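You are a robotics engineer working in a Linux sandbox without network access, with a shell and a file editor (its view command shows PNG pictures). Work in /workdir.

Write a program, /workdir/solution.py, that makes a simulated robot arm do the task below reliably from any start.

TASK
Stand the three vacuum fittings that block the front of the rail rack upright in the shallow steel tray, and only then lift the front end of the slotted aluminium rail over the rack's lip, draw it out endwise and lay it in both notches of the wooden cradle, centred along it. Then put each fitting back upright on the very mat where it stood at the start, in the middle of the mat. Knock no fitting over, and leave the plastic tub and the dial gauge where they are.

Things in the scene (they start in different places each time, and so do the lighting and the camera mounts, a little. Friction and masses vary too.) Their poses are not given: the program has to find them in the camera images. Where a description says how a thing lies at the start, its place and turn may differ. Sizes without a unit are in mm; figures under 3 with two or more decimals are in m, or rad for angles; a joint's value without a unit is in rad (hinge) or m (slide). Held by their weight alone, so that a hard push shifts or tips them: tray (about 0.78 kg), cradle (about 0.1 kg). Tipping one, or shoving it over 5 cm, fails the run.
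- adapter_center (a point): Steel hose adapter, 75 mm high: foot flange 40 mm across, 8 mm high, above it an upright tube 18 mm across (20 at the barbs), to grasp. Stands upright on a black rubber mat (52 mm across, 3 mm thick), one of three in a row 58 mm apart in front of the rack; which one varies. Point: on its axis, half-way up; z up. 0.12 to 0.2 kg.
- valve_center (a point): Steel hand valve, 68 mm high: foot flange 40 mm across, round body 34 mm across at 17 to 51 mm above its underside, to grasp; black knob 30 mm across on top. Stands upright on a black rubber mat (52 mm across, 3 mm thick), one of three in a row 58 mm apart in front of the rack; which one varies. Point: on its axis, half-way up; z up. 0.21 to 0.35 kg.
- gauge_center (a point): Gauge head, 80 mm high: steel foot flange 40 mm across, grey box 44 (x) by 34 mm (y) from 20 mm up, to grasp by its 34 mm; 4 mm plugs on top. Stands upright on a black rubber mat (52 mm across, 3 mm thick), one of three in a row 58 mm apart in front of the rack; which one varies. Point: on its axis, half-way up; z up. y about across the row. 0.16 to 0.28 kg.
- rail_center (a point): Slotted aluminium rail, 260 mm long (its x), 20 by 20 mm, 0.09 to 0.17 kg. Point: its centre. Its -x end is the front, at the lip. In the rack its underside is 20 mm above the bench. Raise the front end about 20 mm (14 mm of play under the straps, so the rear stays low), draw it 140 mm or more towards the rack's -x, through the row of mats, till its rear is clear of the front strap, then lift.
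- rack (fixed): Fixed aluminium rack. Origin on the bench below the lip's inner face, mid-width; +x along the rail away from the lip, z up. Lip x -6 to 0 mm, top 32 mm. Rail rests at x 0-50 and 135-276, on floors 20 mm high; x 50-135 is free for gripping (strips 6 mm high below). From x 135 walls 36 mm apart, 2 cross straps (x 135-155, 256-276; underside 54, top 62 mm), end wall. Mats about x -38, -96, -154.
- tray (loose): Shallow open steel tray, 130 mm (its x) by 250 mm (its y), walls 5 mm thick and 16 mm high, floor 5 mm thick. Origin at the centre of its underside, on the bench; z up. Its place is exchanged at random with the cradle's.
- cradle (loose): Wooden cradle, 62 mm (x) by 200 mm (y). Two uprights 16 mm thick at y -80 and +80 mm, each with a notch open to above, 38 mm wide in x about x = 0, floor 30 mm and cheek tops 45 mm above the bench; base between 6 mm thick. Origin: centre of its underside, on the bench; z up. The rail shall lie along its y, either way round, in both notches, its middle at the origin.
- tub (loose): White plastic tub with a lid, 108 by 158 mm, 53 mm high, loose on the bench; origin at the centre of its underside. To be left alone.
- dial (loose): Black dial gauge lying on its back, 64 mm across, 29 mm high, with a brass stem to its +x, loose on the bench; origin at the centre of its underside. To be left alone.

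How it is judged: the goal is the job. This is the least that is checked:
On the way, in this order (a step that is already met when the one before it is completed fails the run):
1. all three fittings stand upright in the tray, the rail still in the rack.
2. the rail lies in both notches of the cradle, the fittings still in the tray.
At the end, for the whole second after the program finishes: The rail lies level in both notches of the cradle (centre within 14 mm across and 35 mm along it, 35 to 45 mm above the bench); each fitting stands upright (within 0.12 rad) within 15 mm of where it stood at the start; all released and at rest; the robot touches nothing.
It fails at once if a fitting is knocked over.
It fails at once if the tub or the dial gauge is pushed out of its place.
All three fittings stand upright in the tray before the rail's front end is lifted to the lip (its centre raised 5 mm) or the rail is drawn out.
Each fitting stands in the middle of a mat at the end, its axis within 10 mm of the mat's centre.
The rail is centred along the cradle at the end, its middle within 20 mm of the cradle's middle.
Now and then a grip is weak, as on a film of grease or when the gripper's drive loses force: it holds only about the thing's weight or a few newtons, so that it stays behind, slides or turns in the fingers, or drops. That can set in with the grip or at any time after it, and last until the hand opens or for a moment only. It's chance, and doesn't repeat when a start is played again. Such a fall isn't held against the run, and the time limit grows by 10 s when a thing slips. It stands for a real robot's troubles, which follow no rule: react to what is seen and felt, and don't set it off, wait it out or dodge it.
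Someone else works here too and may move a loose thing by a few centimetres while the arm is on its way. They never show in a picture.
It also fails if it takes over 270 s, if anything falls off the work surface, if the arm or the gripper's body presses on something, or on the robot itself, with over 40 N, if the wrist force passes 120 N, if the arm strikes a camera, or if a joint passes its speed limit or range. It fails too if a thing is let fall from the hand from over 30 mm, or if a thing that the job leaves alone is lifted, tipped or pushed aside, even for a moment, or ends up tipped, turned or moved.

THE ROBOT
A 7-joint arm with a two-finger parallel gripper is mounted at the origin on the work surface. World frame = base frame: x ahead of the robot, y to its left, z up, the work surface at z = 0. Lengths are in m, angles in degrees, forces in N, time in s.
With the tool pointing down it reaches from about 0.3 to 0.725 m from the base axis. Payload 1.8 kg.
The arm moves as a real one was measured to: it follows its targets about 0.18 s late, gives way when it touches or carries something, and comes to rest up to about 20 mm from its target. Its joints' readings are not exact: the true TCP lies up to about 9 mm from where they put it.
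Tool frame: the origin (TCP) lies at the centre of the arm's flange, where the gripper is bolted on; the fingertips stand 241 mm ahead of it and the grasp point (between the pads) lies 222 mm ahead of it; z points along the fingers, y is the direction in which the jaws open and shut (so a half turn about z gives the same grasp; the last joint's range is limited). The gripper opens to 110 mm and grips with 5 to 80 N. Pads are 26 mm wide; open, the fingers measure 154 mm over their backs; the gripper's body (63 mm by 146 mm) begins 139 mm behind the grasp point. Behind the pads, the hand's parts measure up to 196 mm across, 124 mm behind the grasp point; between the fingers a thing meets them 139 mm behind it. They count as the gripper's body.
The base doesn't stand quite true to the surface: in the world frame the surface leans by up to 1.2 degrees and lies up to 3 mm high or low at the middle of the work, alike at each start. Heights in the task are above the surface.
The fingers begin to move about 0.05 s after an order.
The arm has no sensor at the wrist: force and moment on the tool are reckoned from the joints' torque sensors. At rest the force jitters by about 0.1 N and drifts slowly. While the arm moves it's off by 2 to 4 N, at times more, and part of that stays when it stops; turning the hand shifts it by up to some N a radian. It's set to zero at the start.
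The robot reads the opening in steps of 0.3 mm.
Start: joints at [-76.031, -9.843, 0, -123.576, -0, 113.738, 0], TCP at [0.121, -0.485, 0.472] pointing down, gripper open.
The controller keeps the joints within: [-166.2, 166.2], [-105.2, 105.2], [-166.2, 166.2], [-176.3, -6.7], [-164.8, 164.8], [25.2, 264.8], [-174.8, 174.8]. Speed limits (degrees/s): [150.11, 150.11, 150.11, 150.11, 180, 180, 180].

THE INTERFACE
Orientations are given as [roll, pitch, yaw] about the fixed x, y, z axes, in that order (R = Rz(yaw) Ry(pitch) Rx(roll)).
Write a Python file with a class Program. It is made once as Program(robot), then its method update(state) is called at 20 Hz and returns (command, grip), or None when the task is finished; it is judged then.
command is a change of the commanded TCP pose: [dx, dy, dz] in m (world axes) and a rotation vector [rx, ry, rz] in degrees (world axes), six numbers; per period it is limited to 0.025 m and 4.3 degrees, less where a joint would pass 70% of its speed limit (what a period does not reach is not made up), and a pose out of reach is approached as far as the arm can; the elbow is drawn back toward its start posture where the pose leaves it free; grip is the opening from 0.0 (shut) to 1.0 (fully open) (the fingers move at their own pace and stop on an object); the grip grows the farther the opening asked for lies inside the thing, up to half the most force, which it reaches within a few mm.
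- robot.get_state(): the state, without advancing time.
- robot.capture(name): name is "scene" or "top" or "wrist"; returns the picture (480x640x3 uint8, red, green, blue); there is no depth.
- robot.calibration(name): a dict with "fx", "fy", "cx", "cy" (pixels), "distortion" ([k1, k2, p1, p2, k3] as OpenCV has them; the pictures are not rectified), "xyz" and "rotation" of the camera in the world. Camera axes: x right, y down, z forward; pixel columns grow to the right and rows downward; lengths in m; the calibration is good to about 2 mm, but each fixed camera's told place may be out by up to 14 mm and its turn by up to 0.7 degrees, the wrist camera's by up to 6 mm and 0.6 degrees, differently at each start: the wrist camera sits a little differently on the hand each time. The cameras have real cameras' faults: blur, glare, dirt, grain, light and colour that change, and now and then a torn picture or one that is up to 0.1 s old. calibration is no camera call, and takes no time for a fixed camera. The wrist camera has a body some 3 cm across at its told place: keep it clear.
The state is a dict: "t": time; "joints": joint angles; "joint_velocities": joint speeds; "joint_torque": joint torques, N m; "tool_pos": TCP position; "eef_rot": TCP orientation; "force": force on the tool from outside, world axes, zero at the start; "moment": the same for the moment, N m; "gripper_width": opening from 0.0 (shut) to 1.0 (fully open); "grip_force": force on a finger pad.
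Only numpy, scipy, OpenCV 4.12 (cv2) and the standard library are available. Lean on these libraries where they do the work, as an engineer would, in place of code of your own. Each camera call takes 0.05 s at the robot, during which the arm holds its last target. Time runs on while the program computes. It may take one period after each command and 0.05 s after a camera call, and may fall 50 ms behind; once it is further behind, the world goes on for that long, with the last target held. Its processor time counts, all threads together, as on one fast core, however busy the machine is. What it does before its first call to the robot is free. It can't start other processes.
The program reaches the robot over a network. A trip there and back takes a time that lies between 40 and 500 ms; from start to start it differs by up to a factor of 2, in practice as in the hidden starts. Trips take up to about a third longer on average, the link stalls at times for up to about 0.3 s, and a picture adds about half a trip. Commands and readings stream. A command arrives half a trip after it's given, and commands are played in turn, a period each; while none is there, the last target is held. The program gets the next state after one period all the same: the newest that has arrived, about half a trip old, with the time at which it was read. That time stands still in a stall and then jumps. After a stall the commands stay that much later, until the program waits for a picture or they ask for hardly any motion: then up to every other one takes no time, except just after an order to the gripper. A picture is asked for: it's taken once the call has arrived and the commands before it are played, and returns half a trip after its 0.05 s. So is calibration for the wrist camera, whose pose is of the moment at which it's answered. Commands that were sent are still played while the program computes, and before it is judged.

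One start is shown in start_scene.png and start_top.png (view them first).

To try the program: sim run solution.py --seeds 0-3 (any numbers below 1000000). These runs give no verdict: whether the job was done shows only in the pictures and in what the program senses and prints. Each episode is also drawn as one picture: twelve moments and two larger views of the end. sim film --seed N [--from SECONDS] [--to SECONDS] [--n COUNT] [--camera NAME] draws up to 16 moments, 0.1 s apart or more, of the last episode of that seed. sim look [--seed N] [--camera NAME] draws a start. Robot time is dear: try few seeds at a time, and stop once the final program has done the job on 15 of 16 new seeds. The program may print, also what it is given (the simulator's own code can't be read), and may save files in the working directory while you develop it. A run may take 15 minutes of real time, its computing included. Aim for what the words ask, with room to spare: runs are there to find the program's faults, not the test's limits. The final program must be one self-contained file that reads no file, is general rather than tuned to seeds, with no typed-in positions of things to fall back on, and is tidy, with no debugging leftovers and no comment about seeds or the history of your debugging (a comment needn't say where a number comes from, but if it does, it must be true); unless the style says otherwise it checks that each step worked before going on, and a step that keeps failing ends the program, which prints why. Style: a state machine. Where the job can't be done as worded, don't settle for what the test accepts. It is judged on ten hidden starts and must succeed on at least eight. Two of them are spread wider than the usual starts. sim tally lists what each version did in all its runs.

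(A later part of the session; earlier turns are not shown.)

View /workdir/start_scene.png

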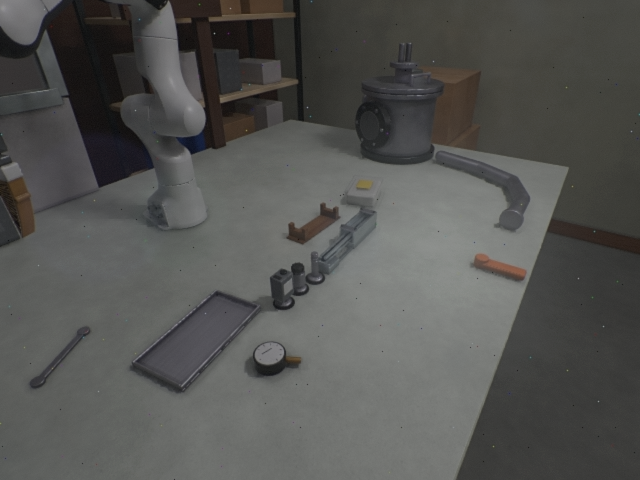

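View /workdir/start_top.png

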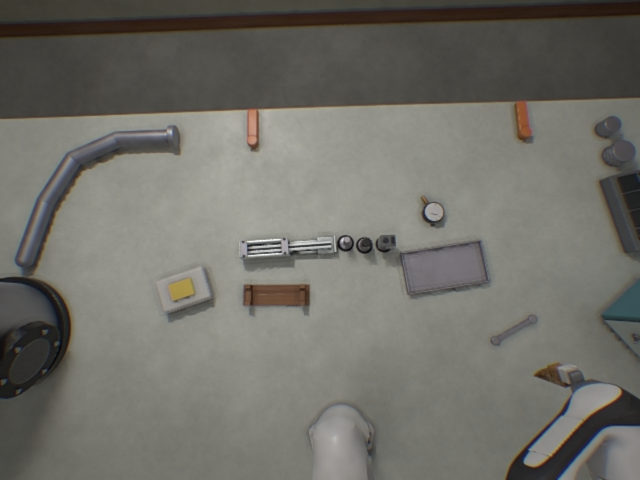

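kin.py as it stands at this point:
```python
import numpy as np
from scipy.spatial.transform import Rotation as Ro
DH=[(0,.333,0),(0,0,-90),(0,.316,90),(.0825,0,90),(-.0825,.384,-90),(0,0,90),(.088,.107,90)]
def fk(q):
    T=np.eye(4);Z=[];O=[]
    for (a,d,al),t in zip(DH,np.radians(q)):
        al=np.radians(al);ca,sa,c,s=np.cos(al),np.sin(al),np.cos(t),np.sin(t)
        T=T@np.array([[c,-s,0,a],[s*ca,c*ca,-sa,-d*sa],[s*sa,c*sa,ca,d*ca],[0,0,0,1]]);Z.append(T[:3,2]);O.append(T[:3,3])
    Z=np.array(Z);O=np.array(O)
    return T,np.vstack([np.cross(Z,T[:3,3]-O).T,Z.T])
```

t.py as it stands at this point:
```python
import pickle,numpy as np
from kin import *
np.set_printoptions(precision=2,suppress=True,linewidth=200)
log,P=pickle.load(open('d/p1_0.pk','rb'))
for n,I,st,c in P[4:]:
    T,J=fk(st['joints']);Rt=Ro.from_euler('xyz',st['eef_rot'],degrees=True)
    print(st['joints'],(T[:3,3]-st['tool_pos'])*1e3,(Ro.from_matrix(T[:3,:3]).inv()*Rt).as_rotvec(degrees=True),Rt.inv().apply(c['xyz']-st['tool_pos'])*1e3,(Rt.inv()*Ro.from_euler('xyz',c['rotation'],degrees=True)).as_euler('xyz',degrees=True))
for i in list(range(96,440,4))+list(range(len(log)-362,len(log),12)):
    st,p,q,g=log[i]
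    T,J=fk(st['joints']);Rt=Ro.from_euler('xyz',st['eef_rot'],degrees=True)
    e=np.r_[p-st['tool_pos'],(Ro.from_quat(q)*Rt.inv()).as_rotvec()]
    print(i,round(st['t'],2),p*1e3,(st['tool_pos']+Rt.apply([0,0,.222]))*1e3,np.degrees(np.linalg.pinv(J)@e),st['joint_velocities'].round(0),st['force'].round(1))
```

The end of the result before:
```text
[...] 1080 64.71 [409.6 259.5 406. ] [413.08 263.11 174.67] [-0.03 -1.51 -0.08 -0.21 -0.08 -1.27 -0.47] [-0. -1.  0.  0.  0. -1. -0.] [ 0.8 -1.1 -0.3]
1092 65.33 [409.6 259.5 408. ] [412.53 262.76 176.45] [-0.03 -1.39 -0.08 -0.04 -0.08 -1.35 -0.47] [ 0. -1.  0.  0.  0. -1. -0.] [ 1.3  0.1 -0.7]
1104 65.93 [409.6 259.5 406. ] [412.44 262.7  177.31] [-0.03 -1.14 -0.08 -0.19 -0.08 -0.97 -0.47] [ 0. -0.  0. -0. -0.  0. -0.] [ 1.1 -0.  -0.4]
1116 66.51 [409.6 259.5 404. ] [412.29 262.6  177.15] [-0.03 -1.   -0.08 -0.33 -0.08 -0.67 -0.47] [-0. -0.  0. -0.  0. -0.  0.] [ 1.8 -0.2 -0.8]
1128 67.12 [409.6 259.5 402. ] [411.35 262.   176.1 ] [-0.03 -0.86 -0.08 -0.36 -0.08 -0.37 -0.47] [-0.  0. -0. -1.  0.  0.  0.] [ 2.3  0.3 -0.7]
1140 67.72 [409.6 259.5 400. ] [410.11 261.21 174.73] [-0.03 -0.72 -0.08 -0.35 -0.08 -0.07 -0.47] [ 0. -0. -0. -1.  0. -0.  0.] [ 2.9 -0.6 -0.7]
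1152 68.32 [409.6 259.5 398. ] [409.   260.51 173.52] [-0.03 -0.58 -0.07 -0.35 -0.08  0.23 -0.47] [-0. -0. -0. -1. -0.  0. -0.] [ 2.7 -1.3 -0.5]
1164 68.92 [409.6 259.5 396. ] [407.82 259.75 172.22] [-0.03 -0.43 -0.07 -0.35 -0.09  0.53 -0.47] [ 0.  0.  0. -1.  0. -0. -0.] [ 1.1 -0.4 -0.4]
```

```bash
cd /workdir; cat > t.py <<'E'
import pickle,numpy as np
from kin import *
from scipy.optimize import least_squares
np.set_printoptions(precision=2,suppress=True,linewidth=200)
S=[]
for k in (0,1):
  log,P=pickle.load(open(f'd/p1_{k}.pk','rb'))
  s=np.zeros(7);still=0
  for i in range(1,len(log)-362):
    st,p,q,g=log[i]
    s=np.clip(s+(st['joints']-log[i-1][0]['joints'])/.05,-1,1)
    still=still+1 if np.allclose(p,log[i-1][1],atol=1e-9) else 0
    if still==29 and i>100:
        T,J=fk(st['joints']);Rt=Ro.from_euler('xyz',st['eef_rot'],degrees=True)
        e=np.r_[p-st['tool_pos'],(Ro.from_quat(q)*Rt.inv()).as_rotvec()]
        S.append((J,e,s.copy(),st['joint_velocities'],st['joint_torque']))
Kq=np.diag([40,30,50,25,35,25,10.])
for kx in (400,750):
  print(kx)
  for J,e,s,v,tq in S:
    K=Kq+J.T@np.diag([kx]*3+[15]*3)@J
    print(K@np.linalg.pinv(J)@e,s.round(1),v.round(0))
def res(x):
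    r=[]
    for J,e,s,v,tq in S:
        K=Kq+J.T@np.diag([x[14]*100]*3+[x[15]]*3)@J
        d=J@np.linalg.solve(K,x[:7]*s+x[7:14])-e
        r.append(np.r_[(d[:3]+np.cross(d[3:],[0,0,-.222]))*1e3,np.degrees(d[3:])*3])
    return np.r_[np.ravel(r),x[7:14]]
o=least_squares(res,np.r_[np.ones(7)*.5,np.zeros(7),4,15],loss='soft_l1');print(o.x);print(o.fun[:-7].reshape(-1,6))
E
python3 t.py
```

```text
400
[-0.25 -0.28 -0.07  1.68 -0.32  0.86  0.24] [ 1.  1. -1.  1.  1.  1.  1.] [ 4.  0. -4. -0. -0. -0.  0.]
[-0.16 -0.55 -0.01  1.88 -0.65 -0.47  0.26] [ 1.  1. -1.  1. -1. -1.  1.] [ 4.  0. -4.  0. -1.  0.  1.]
[ 0.01 -0.92 -0.02  0.51 -0.68  0.97  0.25] [ 1.  1. -1. -1. -1.  1.  1.] [ 2.  0. -1. -0. -0. -0.  0.]
[ 0.04 -2.4   0.02  0.27 -0.6   0.98  0.25] [ 1.  1. -1. -1. -1.  1.  1.] [ 1.  0. -1. -0. -0. -0.  0.]
[ 0.   -2.07  0.04  0.25 -0.27  0.97 -0.1 ] [ 1. -1. -1. -1. -1.  1.  1.] [ 1. -0. -1.  0.  0. -0.  0.]
[-0.16 -0.51 -0.17  1.62 -0.23 -0.21 -0.39] [-1.  1.  1.  1. -1.  1. -1.] [-1.  0.  1.  0.  0.  0.  0.]
[ 0.11 -0.62 -0.01  1.82 -0.41 -0.44  0.27] [ 1.  1. -1.  1. -1. -1.  1.] [ 1. -0. -1.  0.  0.  0. -0.]
[ 0.23 -0.71  0.03  1.92 -0.64 -0.43  0.27] [ 1.  1. -1.  1. -1. -1.  1.] [ 1. -0. -1.  0.  0.  0. -0.]
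[-0.13 -2.2  -0.33  0.32 -0.11  1.01 -0.42] [ 1. -1. -1. -1. -1.  1. -1.] [-0.  0.  0.  0. -0. -0. -0.]
[ 0.54 -1.6   0.35  1.16  0.09  1.01 -0.37] [ 1. -1.  1. -1. -1.  1. -1.] [ 0.  0. -0.  0. -0. -0.  0.]
[ 0.02 -0.39  0.14  1.75 -0.69  0.81  0.26] [ 1.  1. -1.  1. -1.  1.  1.] [ 9.  0. -9.  0. -1. -0.  0.]
[ 0.03 -0.82  0.07  1.96 -0.35 -0.48 -0.35] [ 1.  1. -1.  1. -1. -1. -1.] [ 1. -0. -1.  0.  0. -0. -0.]
[-0.1  -1.24  0.21  0.63  0.04  0.96 -0.34] [ 1.  1. -1. -1. -1.  1. -1.] [ 0. -0. -0. -0.  0.  0. -0.]
[ 0.12 -2.77  0.18  0.34  0.38  0.96  0.27] [ 1.  1. -1. -1. -1.  1.  1.] [-0. -0.  0. -0.  0.  0. -0.]
[-0.23 -2.6  -0.02  0.29  0.7   0.97  0.08] [ 1. -1. -1. -1. -1.  1.  1.] [-0. -0.  0.  0.  0. -0. -0.]
[-0.18 -0.55 -0.13  1.73 -0.4  -0.61 -0.37] [-1.  1.  1.  1. -1. -1. -1.] [ 0.  0.  0.  0.  0. -0. -0.]
[-0.18 -0.7   0.1   1.92  0.67 -0.47  0.27] [ 1.  1. -1.  1.  1. -1.  1.] [ 0.  0.  0.  0. -0. -0. -0.]
[ 0.53 -0.75 -0.02  2.   -0.34 -0.45  0.24] [ 1.  1.  1.  1.  1. -1.  1.] [-0. -0.  0. -0. -0.  0. -0.]
[-0.64 -2.65 -0.55  0.3  -0.26  0.99 -0.4 ] [-1. -1. -1. -1.  1.  1. -1.] [-0.  0. -0. -0.  0.  0. -0.]
[-0.46 -0.79 -0.24  1.75  0.3  -0.53 -0.27] [-1.  1.  1.  1.  1. -1. -1.] [-4.  0.  4. -0.  0. -0.  0.]
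750
[-0.3  -0.59 -0.13  2.62 -0.32  1.16  0.24] [ 1.  1. -1.  1.  1.  1.  1.] [ 4.  0. -4. -0. -0. -0.  0.]
[-0.17 -1.37 -0.04  3.05 -0.64 -0.16  0.26] [ 1.  1. -1.  1. -1. -1.  1.] [ 4.  0. -4.  0. -1.  0.  1.]
[ 0.04 -1.27  0.02  0.84 -0.68  1.03  0.25] [ 1.  1. -1. -1. -1.  1.  1.] [ 2.  0. -1. -0. -0. -0.  0.]
[ 0.11 -3.47  0.09  0.65 -0.6   0.97  0.25] [ 1.  1. -1. -1. -1.  1.  1.] [ 1.  0. -1. -0. -0. -0.  0.]
[-0.04 -2.83 -0.01  0.53 -0.28  0.96 -0.1 ] [ 1. -1. -1. -1. -1.  1.  1.] [ 1. -0. -1.  0.  0. -0.  0.]
[-0.44 -1.19 -0.45  2.64 -0.24  0.07 -0.39] [-1.  1.  1.  1. -1.  1. -1.] [-1.  0.  1.  0.  0.  0.  0.]
[ 0.23 -1.47  0.12  2.98 -0.4  -0.13  0.27] [ 1.  1. -1.  1. -1. -1.  1.] [ 1. -0. -1.  0.  0.  0. -0.]
[ 0.39 -1.66  0.19  3.11 -0.62 -0.11  0.27] [ 1.  1. -1.  1. -1. -1.  1.] [ 1. -0. -1.  0.  0.  0. -0.]
[-0.43 -3.05 -0.63  0.65 -0.13  1.   -0.42] [ 1. -1. -1. -1. -1.  1. -1.] [-0.  0.  0.  0. -0. -0. -0.]
[ 0.71 -2.37  0.52  1.93  0.1   1.17 -0.37] [ 1. -1.  1. -1. -1.  1. -1.] [ 0.  0. -0.  0. -0. -0.  0.]
[ 0.11 -0.78  0.22  2.74 -0.68  1.11  0.26] [ 1.  1. -1.  1. -1.  1.  1.] [ 9.  0. -9.  0. -1. -0.  0.]
[-0.13 -1.94 -0.05  3.07 -0.36 -0.18 -0.35] [ 1.  1. -1.  1. -1. -1. -1.] [ 1. -0. -1.  0.  0. -0. -0.]
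[-0.23 -1.88  0.1   1.1   0.03  1.05 -0.34] [ 1.  1. -1. -1. -1.  1. -1.] [ 0. -0. -0. -0.  0.  0. -0.]
[ 0.36 -4.24  0.41  0.97  0.4   0.98  0.27] [ 1.  1. -1. -1. -1.  1.  1.] [-0. -0.  0. -0.  0.  0. -0.]
[-0.25 -3.88 -0.04  0.77  0.69  0.97  0.08] [ 1. -1. -1. -1. -1.  1.  1.] [-0. -0.  0.  0.  0. -0. -0.]
[-0.49 -1.46 -0.39  2.73 -0.42 -0.33 -0.37] [-1.  1.  1.  1. -1. -1. -1.] [ 0.  0.  0.  0.  0. -0. -0.]
[-0.07 -1.71  0.18  2.98  0.67 -0.16  0.27] [ 1.  1. -1.  1.  1. -1.  1.] [ 0.  0.  0.  0. -0. -0. -0.]
[ 0.88 -1.85  0.27  3.03 -0.3  -0.15  0.24] [ 1.  1.  1.  1.  1. -1.  1.] [-0. -0.  0. -0. -0.  0. -0.]
[-1.26 -3.95 -1.15  0.79 -0.3   0.99 -0.4 ] [-1. -1. -1. -1.  1.  1. -1.] [-0.  0. -0. -0.  0.  0. -0.]
[-0.8  -1.76 -0.6   2.86  0.28 -0.23 -0.27] [-1.  1.  1.  1.  1. -1. -1.] [-4.  0.  4. -0.  0. -0.  0.]
[-0.22  0.67 -0.55  1.01  0.15  0.57  0.26 -0.39 -2.08  0.33  1.51 -0.2   0.35 -0.05  6.42 12.62]
[[-0.57  1.86  2.04  0.1  -0.24 -0.18]
 [-0.48  1.29  0.15  0.5  -0.43 -0.  ]
 [-0.78  1.51  0.48  0.93 -0.28 -0.16]
 [ 2.75  0.97 -3.21  0.98  0.71 -0.12]
 [ 0.01 -0.9   0.55 -1.19 -0.07 -1.97]
 [ 4.71 -0.85  0.28 -1.04 -3.36 -0.11]
 [-0.62  0.1   0.28  0.42 -0.06  0.23]
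 [-1.04  0.69 -0.14  1.13  0.4   0.  ]
 [ 0.05 -0.29  0.09 -1.31 -0.38 -0.02]
 [-1.49 -5.88  0.41 -1.08 -1.16 -0.18]
 [-1.44  0.22  1.66  0.45 -0.15 -0.22]
 [ 0.23  1.01 -0.52  0.63 -0.26  0.05]
 [-0.92 -0.35 -0.62 -0.45  0.16  0.45]
 [ 3.41 -2.6  -4.05 -1.16  0.41  0.92]
 [ 0.91 -3.38 -1.33 -2.84  0.3   0.17]
 [ 0.84  0.4   0.29 -0.08 -0.65 -0.22]
 [-0.02 -1.81 -0.13 -1.19 -0.27  0.86]
 [-0.24 -0.16 -0.35  1.58  0.43 -0.31]
 [-0.06  4.41 -1.43  0.65  0.42 -0.15]
 [ 0.08 -0.67 -0.17 -1.03  0.42  0.86]]
```

```bash
cd /workdir; cat > t.py <<'E'
import pickle,numpy as np,cv2
from kin import *
np.set_printoptions(precision=2,suppress=True,linewidth=200)
log,P=pickle.load(open('d/p1_0.pk','rb'));_,Q=pickle.load(open('d/p1_1.pk','rb'))
def c(I,x,y,w,h,f): return cv2.resize(I[y:y+h,x:x+w],None,fx=f,fy=f,interpolation=cv2.INTER_CUBIC)
b=lambda I:cv2.convertScaleAbs(I,alpha=1.6)
r1=np.hstack([c(P[9][1],130,60,120,240,4),c(b(Q[9][1]),100,50,120,240,4),c(b(Q[5][1]),55,0,120,240,4),c(P[13][1],80,20,120,240,4)])
r2=np.hstack([c(P[11][1],230,110,120,240,4),c(P[14][1],55,130,120,240,4),c(P[5][1],215,60,120,240,4),c(P[14][1],235,120,120,240,4)])
cv2.imwrite('m.png',np.vstack([r1,r2])[...,::-1])
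for k in (.03,.04,.05,.06):
    q=np.array([-76.031,-9.843,0,-123.576,0,113.738,0]);E=[];still=0
    for i,(st,p,qq,g) in enumerate(log):
        T,J=fk(q);N=np.eye(7)-np.linalg.pinv(J)@J;q=q-N[:,2]*q[2]*k
        for _ in range(2):
            T,J=fk(q);q=q+np.degrees(np.linalg.pinv(J)@np.r_[p-T[:3,3],(Ro.from_quat(qq)*Ro.from_matrix(T[:3,:3]).inv()).as_rotvec()])
        still=still+1 if np.allclose(p,log[i-1][1],atol=1e-9) else 0
        if still==29:E.append(q-st['joints'])
    print(k,np.array(E)[:,2])
E
python3 t.py
```

View /workdir/m.png

```text
0.03 [ 0.01 -0.69  0.25  0.34 -0.35 -0.51  1.56 -1.22 -0.82 -0.38 -0.31 -0.8 ]
0.04 [ 0.01 -3.11 -3.34 -2.12 -2.01 -1.4   1.94 -1.72 -1.79 -0.9  -0.79 -1.61]
0.05 [ 0.01 -5.01 -5.74 -3.39 -2.8  -1.73  2.43 -2.14 -2.49 -1.14 -1.05 -2.16]
0.06 [ 0.01 -6.5  -7.39 -4.05 -3.23 -1.87  2.86 -2.51 -3.   -1.24 -1.22 -2.56]
```

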